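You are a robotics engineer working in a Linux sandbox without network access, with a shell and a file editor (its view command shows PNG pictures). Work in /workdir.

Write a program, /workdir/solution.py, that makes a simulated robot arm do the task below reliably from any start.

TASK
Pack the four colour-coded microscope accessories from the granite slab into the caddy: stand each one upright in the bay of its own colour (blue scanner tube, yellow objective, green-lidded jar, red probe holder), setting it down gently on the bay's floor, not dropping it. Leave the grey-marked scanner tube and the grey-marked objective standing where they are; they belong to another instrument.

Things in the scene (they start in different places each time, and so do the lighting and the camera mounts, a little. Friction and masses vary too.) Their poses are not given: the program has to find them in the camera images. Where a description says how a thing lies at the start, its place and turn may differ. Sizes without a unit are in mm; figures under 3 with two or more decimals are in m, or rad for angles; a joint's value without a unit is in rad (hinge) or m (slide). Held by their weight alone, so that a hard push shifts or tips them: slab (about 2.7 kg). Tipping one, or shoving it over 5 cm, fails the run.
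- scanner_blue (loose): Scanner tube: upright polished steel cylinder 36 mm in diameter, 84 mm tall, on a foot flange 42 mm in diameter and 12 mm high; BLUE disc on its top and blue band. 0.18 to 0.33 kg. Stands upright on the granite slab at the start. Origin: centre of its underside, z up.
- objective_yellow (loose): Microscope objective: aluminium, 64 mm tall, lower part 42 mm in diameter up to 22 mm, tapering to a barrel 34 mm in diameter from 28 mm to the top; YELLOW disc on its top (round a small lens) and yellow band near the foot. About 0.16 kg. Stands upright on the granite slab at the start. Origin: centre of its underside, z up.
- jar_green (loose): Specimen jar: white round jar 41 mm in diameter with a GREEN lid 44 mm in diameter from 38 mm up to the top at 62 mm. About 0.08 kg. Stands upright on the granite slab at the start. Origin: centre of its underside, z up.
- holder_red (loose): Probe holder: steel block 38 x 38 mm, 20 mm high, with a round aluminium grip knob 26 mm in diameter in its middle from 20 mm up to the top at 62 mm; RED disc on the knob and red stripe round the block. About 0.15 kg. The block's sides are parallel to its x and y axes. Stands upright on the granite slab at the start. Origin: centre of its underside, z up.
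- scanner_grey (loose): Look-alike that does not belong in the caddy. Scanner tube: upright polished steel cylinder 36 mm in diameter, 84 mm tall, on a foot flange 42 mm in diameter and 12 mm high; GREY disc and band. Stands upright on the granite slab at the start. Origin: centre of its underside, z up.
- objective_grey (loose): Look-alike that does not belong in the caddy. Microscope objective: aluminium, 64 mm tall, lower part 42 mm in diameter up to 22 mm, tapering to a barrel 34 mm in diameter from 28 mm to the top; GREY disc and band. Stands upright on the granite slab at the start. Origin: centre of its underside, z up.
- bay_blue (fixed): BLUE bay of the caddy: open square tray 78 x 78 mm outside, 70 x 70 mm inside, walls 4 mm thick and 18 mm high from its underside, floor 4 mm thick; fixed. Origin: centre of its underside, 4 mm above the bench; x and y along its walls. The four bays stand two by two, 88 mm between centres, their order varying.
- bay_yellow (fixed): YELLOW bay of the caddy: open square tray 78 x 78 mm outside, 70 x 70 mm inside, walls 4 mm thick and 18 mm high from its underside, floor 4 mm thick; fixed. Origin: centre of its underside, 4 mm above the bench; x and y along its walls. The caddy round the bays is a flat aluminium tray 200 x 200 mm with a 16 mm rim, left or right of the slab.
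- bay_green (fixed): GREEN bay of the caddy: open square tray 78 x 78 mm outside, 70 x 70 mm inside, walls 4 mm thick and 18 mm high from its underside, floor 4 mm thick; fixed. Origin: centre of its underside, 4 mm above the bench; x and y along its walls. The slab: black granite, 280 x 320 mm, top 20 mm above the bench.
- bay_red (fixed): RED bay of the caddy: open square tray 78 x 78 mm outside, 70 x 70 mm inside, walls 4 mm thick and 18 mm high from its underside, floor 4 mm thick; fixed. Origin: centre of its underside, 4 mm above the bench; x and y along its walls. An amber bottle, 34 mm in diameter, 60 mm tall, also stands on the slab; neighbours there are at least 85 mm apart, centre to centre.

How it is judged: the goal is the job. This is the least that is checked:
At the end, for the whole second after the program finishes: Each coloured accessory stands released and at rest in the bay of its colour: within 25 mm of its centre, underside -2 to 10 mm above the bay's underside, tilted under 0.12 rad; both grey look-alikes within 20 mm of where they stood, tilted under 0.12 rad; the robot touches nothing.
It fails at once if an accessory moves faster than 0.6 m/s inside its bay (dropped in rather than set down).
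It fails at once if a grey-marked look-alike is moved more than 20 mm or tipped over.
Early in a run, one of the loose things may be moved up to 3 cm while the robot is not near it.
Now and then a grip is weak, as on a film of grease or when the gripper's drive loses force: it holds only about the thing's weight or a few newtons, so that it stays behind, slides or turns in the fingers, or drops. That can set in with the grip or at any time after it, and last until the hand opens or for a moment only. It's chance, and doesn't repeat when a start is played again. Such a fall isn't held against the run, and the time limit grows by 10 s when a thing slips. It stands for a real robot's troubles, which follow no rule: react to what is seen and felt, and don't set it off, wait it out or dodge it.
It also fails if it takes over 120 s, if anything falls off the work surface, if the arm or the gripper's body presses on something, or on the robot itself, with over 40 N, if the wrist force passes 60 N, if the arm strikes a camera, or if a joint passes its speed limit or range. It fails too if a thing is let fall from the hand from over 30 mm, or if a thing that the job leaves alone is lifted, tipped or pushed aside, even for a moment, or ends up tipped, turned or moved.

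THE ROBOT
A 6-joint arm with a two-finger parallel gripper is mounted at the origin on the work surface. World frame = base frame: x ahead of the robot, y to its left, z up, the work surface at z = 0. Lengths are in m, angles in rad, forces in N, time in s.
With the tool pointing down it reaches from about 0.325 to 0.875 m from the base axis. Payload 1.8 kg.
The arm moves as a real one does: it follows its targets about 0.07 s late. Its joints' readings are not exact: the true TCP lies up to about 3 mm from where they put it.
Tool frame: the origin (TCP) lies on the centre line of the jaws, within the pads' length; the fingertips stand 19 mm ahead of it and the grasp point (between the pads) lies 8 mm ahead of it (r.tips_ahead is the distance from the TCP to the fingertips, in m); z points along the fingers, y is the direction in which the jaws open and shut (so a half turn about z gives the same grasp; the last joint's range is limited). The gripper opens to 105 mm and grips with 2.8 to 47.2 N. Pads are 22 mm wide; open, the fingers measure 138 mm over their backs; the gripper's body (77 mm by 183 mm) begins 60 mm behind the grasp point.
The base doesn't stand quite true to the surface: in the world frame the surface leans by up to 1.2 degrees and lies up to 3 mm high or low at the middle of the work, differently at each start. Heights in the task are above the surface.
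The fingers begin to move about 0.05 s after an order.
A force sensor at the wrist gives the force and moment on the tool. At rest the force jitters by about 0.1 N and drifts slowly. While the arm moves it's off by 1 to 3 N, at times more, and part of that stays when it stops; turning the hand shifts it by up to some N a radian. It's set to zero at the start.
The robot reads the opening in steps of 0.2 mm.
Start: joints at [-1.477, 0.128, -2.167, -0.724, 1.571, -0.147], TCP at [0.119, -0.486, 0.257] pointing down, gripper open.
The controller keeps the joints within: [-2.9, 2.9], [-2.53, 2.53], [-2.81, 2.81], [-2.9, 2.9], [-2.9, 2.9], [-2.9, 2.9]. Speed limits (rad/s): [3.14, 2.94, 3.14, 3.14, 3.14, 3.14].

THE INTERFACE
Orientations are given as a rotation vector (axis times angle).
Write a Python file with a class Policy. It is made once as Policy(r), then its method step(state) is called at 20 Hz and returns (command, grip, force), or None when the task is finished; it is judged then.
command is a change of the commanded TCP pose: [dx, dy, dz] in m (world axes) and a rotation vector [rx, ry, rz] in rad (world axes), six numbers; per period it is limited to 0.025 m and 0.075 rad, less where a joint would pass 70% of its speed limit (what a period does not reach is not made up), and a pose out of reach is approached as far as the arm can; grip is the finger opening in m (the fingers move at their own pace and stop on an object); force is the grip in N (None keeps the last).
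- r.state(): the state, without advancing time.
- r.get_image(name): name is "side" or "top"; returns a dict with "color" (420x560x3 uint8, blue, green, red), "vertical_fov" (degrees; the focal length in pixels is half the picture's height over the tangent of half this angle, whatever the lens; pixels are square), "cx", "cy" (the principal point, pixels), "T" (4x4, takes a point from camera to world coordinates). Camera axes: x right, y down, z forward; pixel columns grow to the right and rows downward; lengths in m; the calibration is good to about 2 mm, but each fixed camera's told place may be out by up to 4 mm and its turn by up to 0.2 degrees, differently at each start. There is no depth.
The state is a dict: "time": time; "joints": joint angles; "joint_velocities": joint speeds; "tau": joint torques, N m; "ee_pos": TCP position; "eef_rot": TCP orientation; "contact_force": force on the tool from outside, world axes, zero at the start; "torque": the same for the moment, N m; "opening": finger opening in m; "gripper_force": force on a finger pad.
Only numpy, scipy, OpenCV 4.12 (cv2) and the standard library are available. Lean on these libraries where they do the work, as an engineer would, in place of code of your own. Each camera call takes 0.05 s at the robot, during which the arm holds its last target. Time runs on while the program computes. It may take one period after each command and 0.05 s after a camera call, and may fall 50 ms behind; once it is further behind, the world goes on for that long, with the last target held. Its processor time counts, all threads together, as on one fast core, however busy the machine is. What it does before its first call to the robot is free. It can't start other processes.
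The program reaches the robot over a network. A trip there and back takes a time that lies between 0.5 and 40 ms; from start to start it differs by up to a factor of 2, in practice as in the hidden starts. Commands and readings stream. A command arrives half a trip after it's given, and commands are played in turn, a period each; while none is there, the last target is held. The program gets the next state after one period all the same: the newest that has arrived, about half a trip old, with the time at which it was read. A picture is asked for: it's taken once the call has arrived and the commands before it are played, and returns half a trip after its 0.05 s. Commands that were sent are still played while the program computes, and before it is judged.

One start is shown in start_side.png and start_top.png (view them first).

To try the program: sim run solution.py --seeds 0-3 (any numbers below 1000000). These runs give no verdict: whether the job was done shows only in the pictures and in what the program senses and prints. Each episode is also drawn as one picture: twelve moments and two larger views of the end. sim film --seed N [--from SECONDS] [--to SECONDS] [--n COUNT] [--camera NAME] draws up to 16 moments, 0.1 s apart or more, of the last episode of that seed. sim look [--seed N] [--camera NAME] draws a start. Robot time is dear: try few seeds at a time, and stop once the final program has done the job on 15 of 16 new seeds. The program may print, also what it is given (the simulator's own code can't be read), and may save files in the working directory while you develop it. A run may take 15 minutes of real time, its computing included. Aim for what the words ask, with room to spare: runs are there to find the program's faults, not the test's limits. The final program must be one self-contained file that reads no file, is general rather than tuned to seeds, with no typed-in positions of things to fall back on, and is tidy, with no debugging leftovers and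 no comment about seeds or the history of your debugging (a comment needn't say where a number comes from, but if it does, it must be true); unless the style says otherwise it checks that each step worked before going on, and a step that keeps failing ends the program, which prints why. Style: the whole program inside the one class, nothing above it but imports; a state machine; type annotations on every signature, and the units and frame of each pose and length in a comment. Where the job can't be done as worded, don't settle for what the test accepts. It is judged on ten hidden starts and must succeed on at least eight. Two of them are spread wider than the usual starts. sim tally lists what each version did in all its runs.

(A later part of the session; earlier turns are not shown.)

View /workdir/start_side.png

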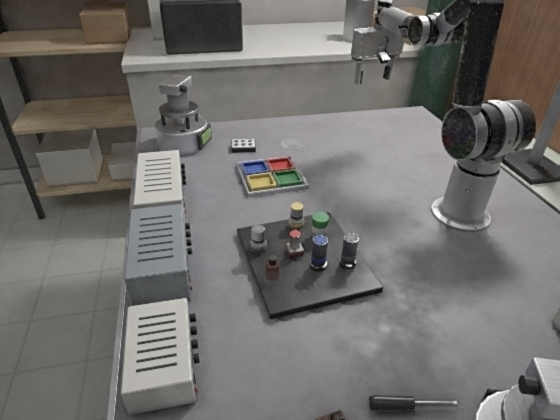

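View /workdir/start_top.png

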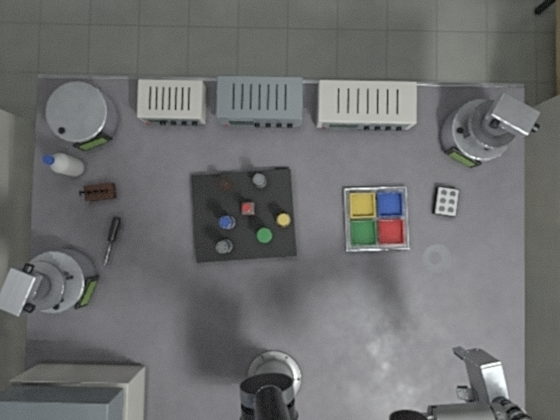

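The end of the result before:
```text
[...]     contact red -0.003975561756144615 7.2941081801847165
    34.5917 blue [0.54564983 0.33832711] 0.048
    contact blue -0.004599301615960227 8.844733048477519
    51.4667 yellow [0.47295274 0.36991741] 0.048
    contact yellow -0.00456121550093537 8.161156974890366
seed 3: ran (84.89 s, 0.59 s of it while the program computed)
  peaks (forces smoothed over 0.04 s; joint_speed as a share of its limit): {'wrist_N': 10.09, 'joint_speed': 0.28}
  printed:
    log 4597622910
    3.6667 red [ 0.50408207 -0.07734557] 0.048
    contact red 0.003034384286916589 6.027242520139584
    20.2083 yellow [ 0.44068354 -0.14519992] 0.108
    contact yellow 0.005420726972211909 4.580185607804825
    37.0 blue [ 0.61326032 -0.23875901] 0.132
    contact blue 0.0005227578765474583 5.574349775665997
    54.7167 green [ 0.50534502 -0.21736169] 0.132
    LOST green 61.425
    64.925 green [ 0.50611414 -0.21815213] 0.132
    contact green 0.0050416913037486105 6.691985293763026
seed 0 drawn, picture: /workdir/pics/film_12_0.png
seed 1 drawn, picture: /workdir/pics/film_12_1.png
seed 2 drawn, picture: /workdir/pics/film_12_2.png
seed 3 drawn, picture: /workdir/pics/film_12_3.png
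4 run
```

View /workdir/pics/film_12_3.png

```bash
cd /workdir; python3 -c "import matplotlib; print(matplotlib.__version__)"; cat > lg.py <<'E'
import pickle,sys,numpy as np
def load(i): return pickle.load(open(f'data/r_{i}.pkl','rb'))
if __name__=='__main__':
    d=load(sys.argv[1]);a,b=map(float,sys.argv[2:4]);k=int(sys.argv[4]) if len(sys.argv)>4 else 1
    np.set_printoptions(precision=2,suppress=True,linewidth=200)
    for n,c,s,p,o in d['log'][::k]:
        if a<=s['time']<=b: print('%.2f'%s['time'],n,c,(s['ee_pos']*1e3).round(1),((p-s['ee_pos'])*1e3).round(1),'F',s['contact_force'],'M',s['torque'],'op %.1f/%.1f gf %.1f'%(s['opening']*1e3,o*1e3,s['gripper_force']))
E
python3 lg.py 4597622910 58 62; echo; python3 lg.py 4597622910 6 18 2
```

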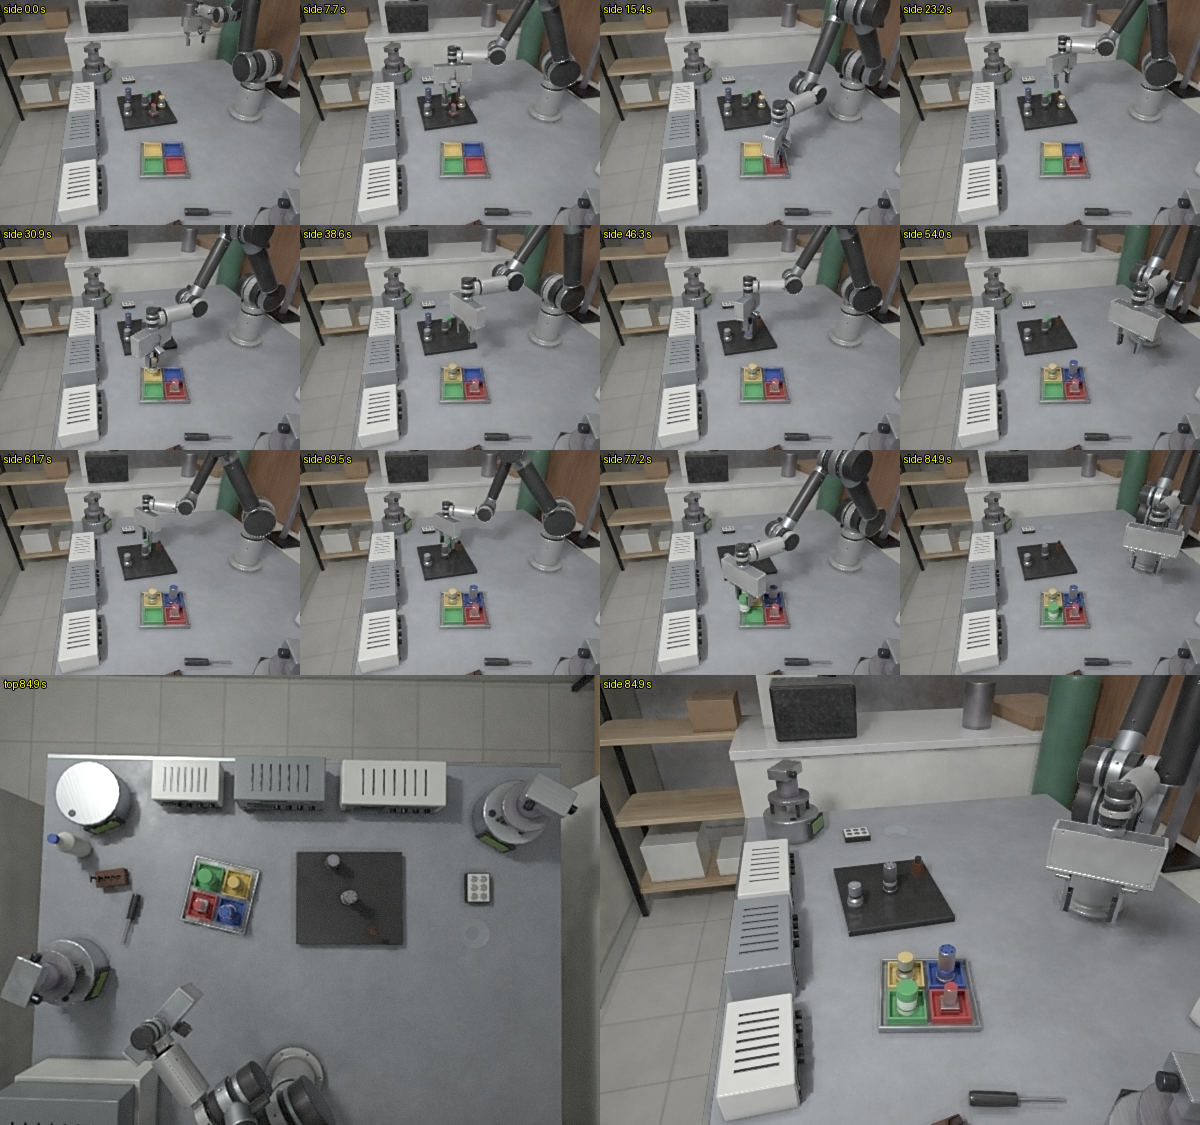

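```text
58.01 grasp green [ 507.5 -219.1  165.2] [ -2.2   1.7 -16.8] F [-0.69 -0.19 -0.48] M [ 0.02 -0.   -0.  ] op 77.9/78.0 gf 0.0
58.06 grasp green [ 508.5 -219.7  161.3] [ -3.2   2.3 -17.7] F [-1.27 -0.37  0.02] M [ 0.   -0.02 -0.01] op 77.9/78.0 gf 0.0
58.11 grasp green [ 508.1 -219.5  155.5] [ -2.8   2.1 -16.7] F [-1.2  -0.02 -0.33] M [ 0.02  0.   -0.01] op 77.9/78.0 gf 0.0
58.16 grasp green [ 507.5 -219.2  149.4] [ -2.2   1.8 -15.4] F [-1.5   0.64  0.07] M [ 0.03  0.02 -0.01] op 77.9/78.0 gf 0.0
58.21 grasp green [ 507.3 -219.   143.8] [ -1.9   1.6 -14.6] F [-1.27  0.34  0.39] M [0.01 0.   0.01] op 77.9/78.0 gf 0.0
58.26 grasp green [ 507.2 -219.   138.7] [ -1.9   1.6 -14.3] F [-1.43  0.17 -0.71] M [ 0.    0.   -0.01] op 77.9/78.0 gf 0.0
58.31 grasp green [ 507.2 -219.   133.9] [ -1.9   1.6 -14.3] F [-0.85 -0.23 -0.02] M [ 0.02 -0.    0.  ] op 77.9/78.0 gf 0.0
58.36 grasp green [ 507.3 -219.   129.1] [ -1.9   1.6 -14.3] F [-0.98 -0.69  0.15] M [ 0.01  0.   -0.  ] op 77.9/78.0 gf 0.0
58.41 grasp green [ 507.3 -219.   124.4] [ -2.    1.7 -14.4] F [-1.44  0.06 -0.37] M [ 0.01 -0.    0.  ] op 77.9/78.0 gf 0.0
58.46 grasp green [ 507.3 -219.   119.6] [ -2.    1.7 -14.4] F [-0.48  0.35 -0.37] M [0.01 0.01 0.01] op 77.9/78.0 gf 0.0
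58.51 grasp green [ 507.3 -219.   114.8] [ -2.    1.7 -14.4] F [-0.69 -0.17 -0.42] M [0.01 0.01 0.  ] op 77.9/78.0 gf 0.0
58.56 grasp green [ 507.3 -219.   109.9] [ -1.9   1.6 -14.3] F [-0.18 -0.94  0.63] M [ 0.02 -0.    0.  ] op 77.9/78.0 gf 0.0
58.61 grasp green [ 507.1 -218.9  105. ] [ -1.7   1.5 -14.2] F [-0.2  -0.59  0.41] M [ 0.02  0.   -0.01] op 77.9/78.0 gf 0.0
58.66 grasp green [ 506.8 -218.7  100.1] [ -1.4   1.4 -14. ] F [-1.15 -0.46 -0.2 ] M [ 0.01  0.   -0.  ] op 77.9/78.0 gf 0.0
58.71 grasp green [ 506.5 -218.5   95.1] [ -1.1   1.2 -13.2] F [-2.   -0.25 -0.57] M [ 0.02 -0.    0.01] op 77.9/78.0 gf 0.0
58.76 grasp green [ 506.2 -218.3   90.2] [ -0.8   1.  -11.7] F [-0.93  0.5  -0.49] M [ 0.02 -0.    0.01] op 77.9/78.0 gf 0.0
58.81 grasp green [ 505.9 -218.2   85.3] [-0.5  0.8 -9.3] F [-0.21  0.4  -0.46] M [ 0.01 -0.01  0.01] op 77.9/78.0 gf 0.0
58.86 grasp green [ 505.6 -218.    80.9] [-0.2  0.6 -6.2] F [-0.95  0.87 -0.54] M [0.01 0.   0.  ] op 77.9/78.0 gf 0.0
58.91 grasp green [ 505.2 -217.8   77.2] [ 0.1  0.4 -3. ] F [-1.02 -0.77 -0.47] M [ 0.01  0.   -0.  ] op 77.9/78.0 gf 0.0
58.96 grasp green [ 504.9 -217.6   74.6] [ 0.4  0.3 -0.6] F [-1.22 -0.15 -0.23] M [ 0.01 -0.02  0.01] op 77.9/78.0 gf 0.0
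59.01 grasp green [ 504.9 -217.6   73.4] [0.5 0.2 0.6] F [-0.94  0.04 -0.6 ] M [ 0.01  0.   -0.  ] op 77.9/78.0 gf 0.0
59.06 grasp green [ 505.  -217.6   73.4] [0.3 0.3 0.6] F [-1.01  0.15  0.29] M [ 0.01  0.02 -0.01] op 77.9/78.0 gf 0.0
59.11 grasp green [ 505.1 -217.7   73.6] [0.2 0.4 0.4] F [-0.88  0.07  0.13] M [ 0.   -0.01  0.01] op 77.9/78.0 gf 0.0
59.16 grasp green [ 505.1 -217.7   73.6] [0.2 0.4 0.4] F [-0.8   0.02  0.21] M [0.   0.01 0.01] op 77.9/78.0 gf 0.0
59.21 grasp green [ 505.1 -217.7   73.6] [0.2 0.4 0.4] F [-0.75 -0.22  0.02] M [ 0.02  0.01 -0.01] op 77.9/78.0 gf 0.0
59.26 grasp green [ 505.1 -217.7   73.6] [0.2 0.4 0.4] F [-0.69 -0.05  0.42] M [-0.  0.  0.] op 77.9/76.0 gf 0.0
59.31 grasp green [ 505.1 -217.7   73.6] [0.2 0.4 0.4] F [-0.97 -0.11  0.27] M [ 0.01 -0.01  0.01] op 77.9/74.0 gf 0.0
59.36 grasp green [ 505.1 -217.7   73.6] [0.2 0.4 0.4] F [-1.03 -0.17  0.18] M [ 0.01 -0.01  0.  ] op 77.0/72.0 gf 0.0
59.41 grasp green [ 505.1 -217.7   73.6] [0.2 0.4 0.4] F [-0.95 -0.22  0.11] M [ 0.01  0.   -0.  ] op 75.3/70.0 gf 0.0
59.46 grasp green [ 505.1 -217.7   73.6] [0.2 0.4 0.4] F [-1.19 -0.12 -0.02] M [ 0.02 -0.    0.  ] op 73.6/68.0 gf 0.0
59.51 grasp green [ 505.1 -217.7   73.6] [0.2 0.4 0.4] F [-0.9  -0.18  0.15] M [0.01 0.   0.  ] op 71.5/66.0 gf 0.0
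59.56 grasp green [ 505.1 -217.7   73.6] [0.2 0.4 0.4] F [-1.03 -0.06  0.12] M [ 0.03  0.01 -0.01] op 69.5/64.0 gf 0.0
59.61 grasp green [ 505.1 -217.7   73.6] [0.2 0.4 0.4] F [-0.7   0.03  0.09] M [0.02 0.01 0.01] op 67.6/62.0 gf 0.0
59.66 grasp green [ 505.1 -217.7   73.6] [0.2 0.4 0.4] F [-0.62 -0.07  0.19] M [ 0.02 -0.   -0.  ] op 65.5/60.0 gf 0.0
59.71 grasp green [ 505.1 -217.7   73.6] [0.2 0.4 0.4] F [-1.01 -0.05  0.22] M [ 0.01 -0.    0.  ] op 63.6/58.0 gf 0.0
59.76 grasp green [ 505.1 -217.7   73.6] [0.2 0.4 0.4] F [-1.12  0.1  -0.11] M [ 0.02  0.   -0.  ] op 61.7/56.0 gf 0.0
59.81 grasp green [ 505.2 -217.8   73.9] [0.1 0.4 0.1] F [-0.65  0.1   0.16] M [ 0.02 -0.01  0.  ] op 59.5/54.0 gf 0.0
59.86 grasp green [ 505.4 -217.9   74.3] [-0.   0.5 -0.3] F [-1.02  0.02  0.  ] M [ 0.01 -0.01  0.  ] op 57.6/52.0 gf 0.0
59.91 grasp green [ 505.3 -217.8   74.5] [ 0.   0.5 -0.5] F [-1.07  0.27  0.37] M [0.01 0.01 0.  ] op 55.7/50.0 gf 0.0
59.96 grasp green [ 505.1 -217.7   74.6] [ 0.3  0.3 -0.6] F [-0.97  0.42  0.3 ] M [ 0.02  0.02 -0.01] op 53.5/48.0 gf 0.0
60.01 grasp green [ 505.  -217.6   74.6] [ 0.4  0.3 -0.6] F [-1.   -0.06  0.23] M [ 0.02 -0.   -0.  ] op 51.6/46.0 gf 0.0
60.06 grasp green [ 505.  -217.6   74.7] [ 0.4  0.3 -0.7] F [-0.97 -0.17  0.19] M [-0.    0.    0.02] op 49.5/44.0 gf 0.0
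60.11 grasp green [ 505.  -217.6   74.7] [ 0.4  0.3 -0.7] F [-0.84 -0.13 -0.16] M [0.02 0.   0.01] op 47.6/42.0 gf 0.0
60.16 grasp green [ 505.  -217.6   74.7] [ 0.4  0.3 -0.7] F [-1.07  0.29  0.25] M [ 0.05  0.03 -0.  ] op 45.6/40.0 gf 0.1
60.21 grasp green [ 505.  -217.6   74.7] [ 0.4  0.3 -0.7] F [-0.74 -0.03  0.06] M [-0.04 -0.01  0.  ] op 43.7/0.0 gf 17.8
60.26 grasp green [ 505.  -217.6   74.7] [ 0.4  0.3 -0.7] F [-1.03 -0.04  0.41] M [-0.02 -0.    0.01] op 43.5/0.0 gf 22.0
60.31 grasp green [ 505.  -217.6   74.7] [ 0.4  0.3 -0.7] F [-1.05 -0.46  0.39] M [-0.01 -0.01  0.02] op 43.5/0.0 gf 22.0
60.36 grasp green [ 505.  -217.6   74.7] [ 0.4  0.3 -0.7] F [-1.05 -0.36  0.32] M [-0.05 -0.    0.01] op 43.5/0.0 gf 22.0
60.41 grasp green [ 505.  -217.6   74.7] [ 0.4  0.3 -0.7] F [-1.05 -0.28  0.4 ] M [-0.04 -0.03  0.01] op 44.0/0.0 gf 3.9
60.46 grasp green [ 505.  -217.6   74.7] [ 0.4  0.3 -0.7] F [-0.97 -0.16  0.33] M [-0.01 -0.    0.01] op 44.0/0.0 gf 1.7
60.51 grasp green [ 505.  -217.6   74.7] [ 0.4  0.3 -0.7] F [-0.89 -0.23  0.1 ] M [-0.  0.  0.] op 44.0/0.0 gf 1.6
60.56 grasp green [ 505.  -217.6   74.7] [ 0.4  0.3 -0.7] F [-0.99 -0.04  0.26] M [-0.02 -0.02  0.01] op 44.0/0.0 gf 1.6
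60.61 grasp green [ 505.  -217.6   74.7] [ 0.4  0.3 -0.7] F [-0.76 -0.02  0.43] M [-0.02 -0.02 -0.01] op 44.0/0.0 gf 1.6
60.73 carry green [ 505.  -217.6   74.7] [ 0.4  0.3 -0.5] F [-0.89  0.18 -0.05] M [-0.01 -0.01  0.  ] op 44.0/0.0 gf 1.6
60.77 carry green [ 505.  -217.6   74.7] [0.4 0.3 0. ] F [-0.82  0.03  0.35] M [-0.   -0.01  0.  ] op 44.0/0.0 gf 1.6
60.83 carry green [ 505.  -217.6   74.7] [0.4 0.3 1.4] F [-1.   -0.12  0.31] M [-0.02 -0.01  0.01] op 44.0/0.0 gf 1.6
60.88 carry green [ 505.  -217.7   74.8] [0.3 0.3 3.7] F [-0.96 -0.25 -0.11] M [-0.01  0.01 -0.01] op 44.0/0.0 gf 1.6
60.92 carry green [ 505.3 -217.8   75.8] [0.  0.5 6.2] F [-0.89  0.18 -0.55] M [0.04 0.02 0.01] op 44.0/0.0 gf 1.6
60.98 carry green [ 505.9 -218.2   77.9] [-0.5  0.8  8.4] F [-0.47  0.06  0.01] M [ 0.   -0.02  0.  ] op 44.0/0.0 gf 1.6
61.02 carry green [ 505.7 -218.1   80.2] [-0.3  0.7 10.9] F [-0.02 -0.26 -1.11] M [-0.02 -0.01  0.01] op 44.0/0.0 gf 1.6
61.08 carry green [ 505.3 -217.8   83.5] [ 0.   0.5 12.4] F [-0.3   0.25 -0.15] M [-0.01 -0.    0.01] op 44.0/0.0 gf 1.6
61.12 carry green [ 505.2 -217.7   88.1] [ 0.2  0.4 12.7] F [-1.17 -0.36 -0.02] M [-0.02 -0.01  0.  ] op 44.0/0.0 gf 1.6
61.17 carry green [ 505.1 -217.7   93.4] [ 0.3  0.3 12.3] F [-1.33 -0.06  0.38] M [-0.01 -0.02  0.01] op 43.7/0.0 gf 1.6
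61.23 carry green [ 504.9 -217.6   98.8] [0.4 0.2 6.9] F [-1.36 -0.36  0.03] M [0.   0.   0.01] op 33.9/0.0 gf 0.0
61.27 carry green [ 504.6 -217.4  103.9] [0.7 0.  1.7] F [-1.24 -0.59  0.64] M [0.04 0.02 0.  ] op 15.1/0.0 gf 0.0
61.33 carry green [ 504.9 -217.6  108.5] [ 0.5  0.2 -2.8] F [-1.16 -0.09  1.73] M [ 0.02  0.01 -0.  ] op 5.3/0.0 gf 0.0
61.38 carry green [ 505.2 -217.8  110.5] [ 0.1  0.4 -4.9] F [-1.06  0.08  1.23] M [ 0.01 -0.    0.01] op 1.9/0.0 gf 0.0
61.42 carry green [ 505.  -217.6  110.2] [ 0.4  0.3 -4.5] F [-0.84  0.07 -0.03] M [ 0.04  0.03 -0.  ] op 0.7/70.0 gf 0.0
61.48 carry green [ 504.9 -217.6  110.1] [ 0.4  0.2 -4.4] F [-1.14  0.13  0.03] M [0.03 0.02 0.01] op 0.5/70.0 gf 0.0
61.52 carry green [ 504.8 -217.5  109.9] [ 0.5  0.2 -4.2] F [-0.84 -0.41  0.61] M [0.02 0.03 0.01] op 2.6/70.0 gf 0.0
61.58 carry green [ 504.7 -217.4  109.2] [ 0.7  0.1 -3.5] F [-1.12 -0.35  0.72] M [ 0.01  0.   -0.01] op 9.6/70.0 gf 0.0
61.62 carry green [ 504.4 -217.3  108.3] [ 0.9 -0.1 -2.6] F [-1.25  0.22  0.35] M [0.02 0.   0.01] op 18.2/70.0 gf 0.0
61.67 carry green [ 504.3 -217.2  107.5] [ 1.  -0.1 -1.8] F [-1.17  0.31 -0.22] M [ 0.02  0.   -0.01] op 27.2/70.0 gf 0.0
61.73 carry green [ 504.6 -217.4  107.1] [ 0.7  0.1 -1.3] F [-1.08 -0.11  0.24] M [ 0.01 -0.    0.01] op 36.8/70.0 gf 0.0
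61.77 carry green [ 504.9 -217.6  106.9] [ 0.4  0.2 -0.3] F [-0.77 -0.37  0.  ] M [ 0.03  0.   -0.  ] op 46.4/70.0 gf 0.0
61.83 carry green [ 505.1 -217.7  106.8] [0.3 0.3 1.9] F [-0.99  0.11 -0.11] M [ 0.02 -0.   -0.01] op 55.9/70.0 gf 0.0
61.88 carry green [ 505.  -217.6  106.6] [0.4 0.3 5.7] F [-0.93 -0.    0.09] M [ 0.02 -0.01  0.  ] op 64.5/70.0 gf 0.0
61.92 carry green [ 504.5 -217.3  105.9] [ 0.9 -0.  11.5] F [-0.78 -0.16  0.39] M [ 0.   -0.   -0.02] op 68.1/70.0 gf 0.0
61.98 carry green [ 503.6 -216.8  105.5] [ 1.8 -0.6 18.2] F [-0.84 -0.1  -0.93] M [ 0.01 -0.    0.  ] op 69.3/70.0 gf 0.0

6.01 approach red [464.4  57.4 181. ] [ 14.7 -29.3  -2.9] F [-1.67 -0.17 -1.36] M [ 0.01 -0.02 -0.  ] op 60.0/60.0 gf 0.0
6.11 approach red [472.4  38.4 179.6] [ 13.2 -30.   -3. ] F [ 0.32 -0.42  0.96] M [-0.01 -0.01 -0.  ] op 60.0/60.0 gf 0.0
6.21 approach red [479.7  19.1 178.2] [ 11.7 -30.5  -3.2] F [-0.79 -0.72  0.83] M [-0.01  0.01 -0.02] op 60.0/60.0 gf 0.0
6.31 approach red [486.2  -0.5 177. ] [ 10.  -31.   -3.5] F [-1.26  1.23 -0.58] M [ 0.   -0.01  0.  ] op 60.0/60.0 gf 0.0
6.41 approach red [491.9 -20.4 175.8] [  8.3 -31.1  -3.9] F [ 1.73  1.55 -1.14] M [ 0.01  0.01 -0.  ] op 60.0/60.0 gf 0.0
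6.51 approach red [496.8 -40.5 174.7] [  6.  -27.4  -4. ] F [-0.44 -0.81  0.12] M [-0.01 -0.02 -0.  ] op 60.0/60.0 gf 0.0
6.61 approach red [500.4 -58.9 173.6] [  3.5 -17.   -3.5] F [ 0.83 -0.46  1.05] M [-0.05 -0.02 -0.01] op 60.0/60.0 gf 0.0
6.71 approach red [502.2 -70.7 172.7] [ 1.9 -6.6 -2.7] F [-0.34 -0.1  -0.73] M [-0.05 -0.   -0.  ] op 60.0/60.0 gf 0.0
6.81 approach red [503.1 -75.  172.2] [ 1.  -2.4 -2.2] F [ 0.24 -0.15 -0.1 ] M [-0.03 -0.   -0.03] op 60.0/60.0 gf 0.0
6.91 approach red [503.6 -75.9 172. ] [ 0.5 -1.5 -2. ] F [ 0.14 -0.32 -0.06] M [ 0.   -0.   -0.01] op 60.0/60.0 gf 0.0
7.01 approach red [503.9 -76.3 171.8] [ 0.1 -1.  -1.8] F [ 0.21 -0.21 -0.36] M [ 0. -0. -0.] op 60.0/60.0 gf 0.0
7.23 grasp red [504.1 -77.4 171.1] [ 0.   0.1 -1.8] F [ 0.13 -0.4  -0.14] M [-0.01  0.01 -0.01] op 60.0/60.0 gf 0.0
7.33 grasp red [504.  -77.6 170.7] [ 0.1  0.3 -5.2] F [-0.36 -0.35  0.1 ] M [ 0.    0.01 -0.01] op 60.0/60.0 gf 0.0
7.43 grasp red [503.7 -77.6 168.1] [  0.4   0.3 -10.3] F [-0.27  0.26 -1.08] M [-0.01  0.05  0.01] op 60.0/60.0 gf 0.0
7.53 grasp red [507.  -78.7 164.6] [ -2.9   1.3 -16.5] F [ 1.31 -0.53  0.13] M [-0.02 -0.02  0.  ] op 60.0/60.0 gf 0.0
7.63 grasp red [507.6 -78.9 155.2] [ -3.5   1.6 -16.7] F [ 0.51  0.39 -0.24] M [-0.01  0.   -0.  ] op 60.0/60.0 gf 0.0
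7.73 grasp red [507.1 -78.8 144.1] [ -3.    1.4 -15.3] F [ 0.28 -0.73  0.17] M [-0.02  0.    0.01] op 60.0/60.0 gf 0.0
7.83 grasp red [507.  -78.8 134.1] [ -3.    1.4 -15. ] F [ 0.24 -1.15 -0.01] M [-0.    0.01 -0.01] op 60.0/60.0 gf 0.0
7.93 grasp red [507.1 -78.8 124.3] [ -3.    1.4 -15. ] F [-0.49  0.05  0.56] M [ 0.01 -0.   -0.  ] op 60.0/60.0 gf 0.0
8.03 grasp red [507.1 -78.8 114.6] [ -3.    1.4 -14.9] F [-0.18 -0.72  0.06] M [-0.01  0.    0.  ] op 60.0/60.0 gf 0.0
8.13 grasp red [507.1 -78.8 104.8] [ -3.1   1.5 -14.8] F [-0.37 -0.9   0.1 ] M [ 0.    0.01 -0.  ] op 60.0/60.0 gf 0.0
8.23 grasp red [507.1 -78.8  95. ] [ -3.1   1.5 -14. ] F [-0.4   0.22  0.17] M [-0.    0.01  0.  ] op 60.0/60.0 gf 0.0
8.33 grasp red [507.  -78.8  85.3] [ -2.9   1.4 -10.2] F [ 0.54 -0.32 -0.14] M [-0.01  0.   -0.  ] op 60.0/60.0 gf 0.0
8.43 grasp red [505.9 -78.4  76.9] [-1.8  1.1 -3.7] F [ 0.36 -0.8   0.1 ] M [-0.    0.    0.01] op 60.0/60.0 gf 0.0
8.53 grasp red [504.6 -78.   72.7] [-0.5  0.7  0.3] F [ 0.12 -0.32 -0.65] M [-0.01  0.01 -0.  ] op 60.0/60.0 gf 0.0
8.63 grasp red [504.5 -78.   72.7] [-0.4  0.6  0.3] F [ 0.09  0.1  -0.55] M [-0.  0. -0.] op 60.0/60.0 gf 0.0
8.73 grasp red [504.1 -77.9  72.5] [-0.   0.5  0.5] F [-0.03 -0.24 -0.34] M [-0.    0.    0.01] op 60.0/60.0 gf 0.0
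8.83 grasp red [503.8 -77.8  72.4] [0.2 0.4 0.6] F [-0.17 -0.27  0.15] M [ 0.01 -0.01 -0.01] op 60.0/56.0 gf 0.0
8.93 grasp red [503.7 -77.7  72.4] [0.4 0.4 0.6] F [ 0.14 -0.12 -0.16] M [ 0.    0.01 -0.  ] op 57.4/52.0 gf 0.0
9.03 grasp red [503.6 -77.7  72.3] [0.5 0.4 0.7] F [ 0.09  0.04 -0.54] M [-0.    0.   -0.01] op 53.5/48.0 gf 0.0
9.13 grasp red [503.6 -77.7  72.3] [0.5 0.4 0.7] F [ 0.31 -0.2  -0.62] M [-0.02  0.   -0.  ] op 49.5/44.0 gf 0.0
9.23 grasp red [503.8 -77.8  72.9] [0.3 0.4 0.1] F [ 0.12 -0.13 -0.48] M [ 0.01  0.   -0.  ] op 45.6/40.0 gf 0.0
9.33 grasp red [504.  -77.9  73.6] [ 0.   0.5 -0.6] F [-0.03 -0.42 -0.04] M [-0.01  0.    0.  ] op 41.6/36.0 gf 0.0
9.43 grasp red [504.1 -77.9  73.9] [-0.   0.5 -0.9] F [-0.09 -0.01 -0.17] M [-0.01 -0.   -0.  ] op 37.5/32.0 gf 0.0
9.53 grasp red [504.1 -77.9  73.9] [-0.1  0.5 -0.9] F [-0.14 -0.08 -0.08] M [ 0.01  0.01 -0.01] op 33.7/28.0 gf 0.0
9.63 grasp red [504.1 -77.9  73.9] [-0.1  0.5 -0.9] F [-0.37 -0.13  0.06] M [ 0.02  0.06 -0.  ] op 29.6/24.0 gf 0.2
9.73 grasp red [504.2 -77.9  73.9] [-0.1  0.5 -0.9] F [ 0.69 -0.24  0.32] M [ 0.02 -0.12 -0.  ] op 25.6/0.0 gf 14.9
9.83 grasp red [504.2 -77.9  73.9] [-0.1  0.5 -0.9] F [ 0.05 -0.22  0.51] M [ 0.01 -0.06  0.02] op 25.6/0.0 gf 21.9
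9.93 grasp red [504.2 -77.9  73.9] [-0.1  0.5 -0.9] F [-0.05 -0.4   0.67] M [ 0.   -0.05  0.01] op 25.6/0.0 gf 21.9
10.03 grasp red [504.2 -77.9  73.9] [-0.1  0.5 -0.9] F [0.05 0.05 0.31] M [ 0.01 -0.05 -0.  ] op 25.6/0.0 gf 21.9
10.13 grasp red [504.2 -77.9  73.9] [-0.1  0.5 -0.9] F [-0.18 -0.23  0.78] M [ 0.   -0.06  0.  ] op 25.6/0.0 gf 21.9
10.30 carry red [504.2 -77.9  73.9] [-0.1  0.5 -0.2] F [ 0.02 -0.21  0.55] M [ 0.02 -0.06  0.01] op 25.6/0.0 gf 21.9
10.40 carry red [504.1 -78.   74.1] [-0.1  0.6  3.3] F [-0.33  0.04 -2.43] M [0.   0.03 0.  ] op 25.6/0.0 gf 21.9
10.50 carry red [505.2 -78.4  77.1] [-1.1  1.   7.7] F [-0.13 -0.33 -0.63] M [-0.01 -0.06  0.01] op 25.6/0.0 gf 21.9
10.60 carry red [504.6 -78.2  82.4] [-0.5  0.8 10.9] F [ 0.03 -0.45 -2.32] M [ 0. -0.  0.] op 25.6/0.0 gf 21.9
10.70 carry red [504.4 -78.1  91.9] [-0.4  0.8  7.1] F [ 0.44 -0.31 -1.88] M [0.01 0.   0.01] op 25.6/0.0 gf 21.9
10.80 carry red [504.6 -78.2 100.8] [-0.6  0.8  0.1] F [-0.28  0.13 -1.11] M [-0.    0.    0.01] op 25.6/0.0 gf 21.9
10.90 carry red [504.4 -78.1 104.3] [-0.3  0.8 -3.3] F [ 0.01 -0.55 -1.43] M [-0.01 -0.   -0.01] op 25.6/0.0 gf 21.9
11.00 carry red [503.8 -77.9 103.8] [ 0.3  0.6 -2.8] F [ 0.36 -0.2  -1.84] M [ 0.    0.02 -0.01] op 25.6/0.0 gf 21.9
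11.10 carry red [503.8 -77.9 103.8] [ 0.3  0.8 -2.8] F [ 0.25 -0.28 -1.52] M [-0.   -0.    0.01] op 25.6/0.0 gf 21.9
11.20 carry red [503.8 -77.9 103.7] [ 0.3  3.8 -2.7] F [ 0.11 -0.07 -1.59] M [ 0.01 -0.    0.01] op 25.6/0.0 gf 21.9
11.30 carry red [503.8 -77.9 103.7] [ 0.2 12.9 -2.7] F [ 0.18 -0.31 -1.68] M [-0.   -0.01  0.  ] op 25.6/0.0 gf 21.9
11.40 carry red [504.1 -74.3 103.1] [-0.2 23.1 -2.1] F [ 0.07 -0.95 -2.6 ] M [-0.11  0.   -0.  ] op 25.6/0.0 gf 21.9
11.50 carry red [504.4 -61.3 102.2] [-0.6 25.  -1.2] F [ 0.05 -0.49 -1.7 ] M [-0.06 -0.04  0.01] op 25.6/0.0 gf 21.9
11.60 carry red [503.3 -44.  100.8] [ 0.4 22.7  0.2] F [ 0.2  -0.38 -2.  ] M [ 0.    0.   -0.01] op 25.6/0.0 gf 21.9
11.70 carry red [503.3 -27.4 100.6] [ 0.3 21.1  0.4] F [ 0.03  0.1  -1.18] M [ 0.   -0.01  0.01] op 25.6/0.0 gf 21.9
11.80 carry red [503.1 -11.8 100.4] [ 0.4 20.3  0.6] F [-0.96  0.31 -2.42] M [ 0.   -0.    0.01] op 25.6/0.0 gf 21.9
11.90 carry red [503.    3.4 100.4] [ 0.4 20.1  0.6] F [ 0.85 -0.13 -0.9 ] M [-0.   -0.01  0.  ] op 25.6/0.0 gf 21.9
12.00 carry red [502.8  18.4 100.5] [ 0.6 20.   0.5] F [ 0.63  0.64 -2.22] M [ 0.   -0.02 -0.  ] op 25.6/0.0 gf 21.9
12.10 carry red [502.   33.4 100.5] [ 1.2 20.   0.5] F [-0.35 -0.57 -0.96] M [ 0.   -0.02 -0.01] op 25.6/0.0 gf 21.9
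12.20 carry red [500.8  48.3 100.5] [ 2.4 20.   0.5] F [-0.63 -0.61 -1.21] M [ 0.02 -0.03  0.01] op 25.6/0.0 gf 21.9
12.30 carry red [500.8  63.2 101.4] [ 2.3 20.1 -0.4] F [-1.22  0.13 -0.82] M [-0.    0.02  0.  ] op 25.6/0.0 gf 21.9
12.40 carry red [502.5  78.2 103.1] [ 0.5 20.  -2.1] F [ 0.34  0.22 -0.77] M [-0.   -0.01  0.  ] op 25.6/0.0 gf 21.9
12.50 carry red [503.2  93.1 104.1] [-0.3 20.  -3.1] F [ 0.79 -0.39 -1.1 ] M [-0.01 -0.01 -0.  ] op 25.6/0.0 gf 21.9
12.60 carry red [503.2 108.1 103.7] [-0.4 20.  -2.7] F [-0.16 -0.15 -1.37] M [ 0.   -0.02 -0.01] op 25.6/0.0 gf 21.9
12.70 carry red [502.8 123.  102.7] [-0.2 20.  -1.7] F [ 0.1   1.15 -1.96] M [-0.  0.  0.] op 25.6/0.0 gf 21.9
12.80 carry red [502.6 137.9 102.2] [-0.1 20.  -1.2] F [-0.06 -0.44 -1.52] M [-0.    0.01  0.01] op 25.6/0.0 gf 21.9
12.90 carry red [502.6 152.9 102. ] [-0.1 20.  -1. ] F [ 0.98  0.61 -1.93] M [-0.    0.   -0.01] op 25.6/0.0 gf 21.9
13.00 carry red [502.5 167.8 102. ] [-0.1 20.  -1. ] F [-0.04  0.35 -1.79] M [ 0.01 -0.01  0.  ] op 25.6/0.0 gf 21.9
13.10 carry red [502.4 182.8 102. ] [-0.1 20.  -1. ] F [-0.43 -0.33 -1.75] M [-0.01 -0.01  0.  ] op 25.6/0.0 gf 21.9
13.20 carry red [502.3 197.7 101.9] [-0.1 20.  -0.9] F [-0.84  0.34 -1.8 ] M [ 0.01 -0.01 -0.  ] op 25.6/0.0 gf 21.9
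13.30 carry red [502.2 212.6 101.9] [-0.1 20.  -0.9] F [-1.52 -1.23 -1.82] M [-0.   -0.01 -0.01] op 25.6/0.0 gf 21.9
13.40 carry red [502.1 227.6 101.9] [-0.1 20.1 -0.9] F [-1.02 -0.54 -0.73] M [0.01 0.   0.01] op 25.6/0.0 gf 21.9
13.50 carry red [502.  242.5 101.9] [-0.1 20.1 -0.9] F [ 0.53  1.39 -2.02] M [-0.   -0.02  0.01] op 25.6/0.0 gf 21.9
13.60 carry red [501.9 257.5 101.9] [-0.1 19.  -0.9] F [-0.65 -0.62 -3.68] M [ 0.   -0.02  0.  ] op 25.6/0.0 gf 21.9
13.70 carry red [501.8 272.  101.9] [-0.  13.5 -0.9] F [-1.19  0.28 -1.74] M [ 0.04 -0.03 -0.  ] op 25.6/0.0 gf 21.9
13.80 carry red [501.5 283.3 101.7] [ 0.2  5.2 -0.7] F [-1.16  0.06 -0.96] M [ 0.07 -0.01 -0.01] op 25.6/0.0 gf 21.9
13.90 set_down red [501.3 288.4 101.5] [ 0.4  0.3 -0.5] F [-0.57  0.43 -1.89] M [ 0.06 -0.01  0.01] op 25.6/0.0 gf 21.9
14.00 set_down red [501.3 288.9 101.5] [ 0.4 -0.2 -0.5] F [-0.93  0.24 -1.5 ] M [0.02 0.   0.  ] op 25.6/0.0 gf 21.9
14.10 set_down red [501.3 288.9 101.5] [ 0.4 -0.2 -0.5] F [-0.63  0.19 -1.45] M [ 0.   -0.   -0.01] op 25.6/0.0 gf 21.9
14.26 set_down red [501.3 288.9 101.5] [ 0.4 -0.2 -0.5] F [-0.58  0.11 -1.6 ] M [-0.01 -0.02  0.  ] op 25.6/0.0 gf 21.9
14.36 set_down red [501.3 288.9 101.5] [ 0.4 -0.2 -3. ] F [-0.59  0.14 -1.49] M [ 0.   -0.01  0.  ] op 25.6/0.0 gf 21.9
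14.46 set_down red [501.1 288.8 100.8] [ 0.6 -0.1 -4.8] F [-0.45  0.47 -1.3 ] M [ 0.   -0.02 -0.01] op 25.6/0.0 gf 21.9
14.56 set_down red [500.7 288.6  97.7] [ 1.   0.1 -4.2] F [-0.4   0.03 -1.92] M [ 0.02 -0.01 -0.  ] op 25.6/0.0 gf 21.9
14.66 set_down red [501.2 288.9  95. ] [ 0.5 -0.1 -4. ] F [-0.68 -0.11 -1.72] M [ 0.02 -0.01  0.01] op 25.6/0.0 gf 21.9
14.76 set_down red [501.5 289.   92.5] [ 0.2 -0.3 -4. ] F [-0.58  0.64 -1.58] M [ 0.02 -0.02 -0.  ] op 25.6/0.0 gf 21.9
14.86 set_down red [501.9 289.1  90.4] [-0.2 -0.4 -4.4] F [-0.57 -0.46 -1.44] M [ 0.01 -0.02  0.  ] op 25.6/0.0 gf 21.9
14.96 set_down red [502.1 289.3  88.2] [-0.4 -0.5 -4.7] F [-0.44  0.59 -1.64] M [ 0.01 -0.02  0.  ] op 25.6/0.0 gf 21.9
15.06 set_down red [502.3 289.3  85.8] [-0.6 -0.6 -4.8] F [-0.73 -0.28 -1.5 ] M [-0.    0.   -0.01] op 25.6/0.0 gf 21.9
15.16 set_down red [502.4 289.4  83.4] [-0.7 -0.6 -4.9] F [-0.22  0.12 -0.86] M [ 0.01 -0.   -0.  ] op 25.6/0.0 gf 21.9
15.26 set_down red [502.4 289.4  80.9] [-0.8 -0.7 -4.9] F [-0.8   0.08 -1.61] M [-0.   -0.02  0.01] op 25.6/0.0 gf 21.9
15.36 set_down red [502.5 289.4  78.4] [-0.8 -0.7 -4.9] F [-0.4   0.28 -1.3 ] M [ 0.01 -0.01 -0.01] op 25.6/0.0 gf 21.9
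15.46 set_down red [502.4 289.4  75.9] [-0.8 -0.7 -4.9] F [-0.5   0.13 -1.66] M [ 0.01 -0.01 -0.01] op 25.6/0.0 gf 21.9
15.56 set_down red [502.4 289.4  73.4] [-0.7 -0.6 -3.6] F [-0.07  0.12 -1.54] M [-0.  0.  0.] op 25.6/0.0 gf 21.9
15.66 set_down red [501.5 289.   70.8] [ 0.1 -0.3 -2.2] F [ 0.07  0.04 -1.33] M [-0. -0.  0.] op 25.6/0.0 gf 21.9
15.76 set_down red [501.3 288.9  69.7] [ 0.4 -0.2 -2.3] F [-0.17  0.01 -1.62] M [-0.   -0.02 -0.  ] op 25.6/0.0 gf 21.9
15.86 set_down red [501.4 288.9  68.9] [ 0.3 -0.2 -2.7] F [-0.54  0.2  -1.82] M [ 0.   -0.01 -0.01] op 25.6/0.0 gf 21.9
15.96 set_down red [501.6 288.5  67.7] [ 0.1  0.2 -2.7] F [-0.31 -0.02 -1.66] M [-0.   -0.02  0.01] op 25.6/0.0 gf 21.9
16.06 set_down red [501.7 288.   66.3] [-0.1  0.7 -2.5] F [-0.77 -0.1  -1.82] M [ 0.   -0.02  0.  ] op 25.6/0.0 gf 21.9
16.16 set_down red [501.7 287.9  65. ] [-0.   0.8 -2.4] F [-0.45  0.45 -1.89] M [-0.01 -0.01  0.01] op 25.6/0.0 gf 21.9
16.26 set_down red [501.9 288.   64. ] [-0.2  0.8  0. ] F [-1.5   0.21  4.25] M [-0.05  0.21 -0.02] op 25.6/0.0 gf 21.9
16.36 set_down red [502.2 288.1  63.9] [-0.5  0.6  0.1] F [-2.71  0.21  8.07] M [-0.09  0.39 -0.02] op 25.6/0.0 gf 21.9
16.46 set_down red [502.2 288.1  63.9] [-0.5  0.6  0.1] F [-2.62  0.48  7.85] M [-0.08  0.38 -0.03] op 25.6/0.0 gf 21.9
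16.56 release red [502.2 288.1  63.9] [-0.5  0.6  0.1] F [-2.9   0.39  7.8 ] M [-0.09  0.38 -0.03] op 25.6/52.0 gf 21.9
16.66 release red [502.  288.   63.6] [-0.3  0.7  0.4] F [-1.05 -0.51 -0.96] M [-0.05  0.04 -0.01] op 27.7/52.0 gf 0.0
16.76 release red [502.1 288.1  63.8] [-0.4  0.7  0.3] F [0.01 0.23 0.5 ] M [ 0.01 -0.02  0.  ] op 43.3/52.0 gf 0.0
16.86 release red [502.1 288.   63.7] [-0.4  0.7  0.3] F [-0.63  0.1  -0.26] M [-0.    0.02 -0.  ] op 50.9/52.0 gf 0.0
16.96 release red [501.6 287.8  63.2] [0.1 0.9 0.9] F [-0.4   0.22  0.18] M [ 0.02 -0.    0.  ] op 51.9/52.0 gf 0.0
17.06 release red [501.3 287.7  62.9] [0.4 1.  1.3] F [-0.39  0.22 -0.04] M [ 0.01 -0.02 -0.  ] op 52.1/52.0 gf 0.0
17.16 release red [501.2 287.7  63.1] [0.5 1.  4. ] F [-0.28  0.36 -0.44] M [0.   0.01 0.  ] op 52.1/52.0 gf 0.0
17.26 release red [501.2 287.7  64.9] [ 0.4  1.  10.8] F [-0.34 -0.13 -1.1 ] M [ 0.02 -0.    0.  ] op 52.1/52.0 gf 0.0
17.36 release red [501.1 287.6  70.7] [ 0.6  1.1 18.1] F [-0.32 -0.37 -0.98] M [ 0.01 -0.01  0.  ] op 52.1/52.0 gf 0.0
17.46 release red [501.4 287.8  83.2] [ 0.3  1.  19.6] F [-0.5  -0.31 -1.27] M [0.   0.   0.02] op 52.1/52.0 gf 0.0
17.56 release red [501.4 287.8  98.7] [ 0.2  0.9 18.3] F [-1.23  0.25  0.29] M [ 0.02 -0.02  0.01] op 52.1/52.0 gf 0.0
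17.66 release red [500.2 287.3 112.7] [ 1.4  1.4 18.4] F [-0.04 -0.73 -0.11] M [ 0.01 -0.01 -0.  ] op 52.1/52.0 gf 0.0
17.76 release red [498.2 286.4 125.2] [ 3.5  2.3 20.1] F [ 0.44  0.08 -0.25] M [-0.01  0.01  0.01] op 52.1/52.0 gf 0.0
17.86 release red [497.9 286.3 138.9] [ 3.8  2.4 19.5] F [-1.34  1.14 -0.18] M [ 0.   -0.   -0.01] op 52.1/52.0 gf 0.0
17.96 release red [498.1 286.4 152.9] [ 3.6  2.3 14.1] F [-0.93 -0.   -0.08] M [ 0.02 -0.   -0.01] op 52.1/52.0 gf 0.0
Traceback (most recent call last):
  File "<string>", line 1, in <module>
    import matplotlib; print(matplotlib.__version__)
    ^^^^^^^^^^^^^^^^^
ModuleNotFoundError: No module named 'matplotlib'
```

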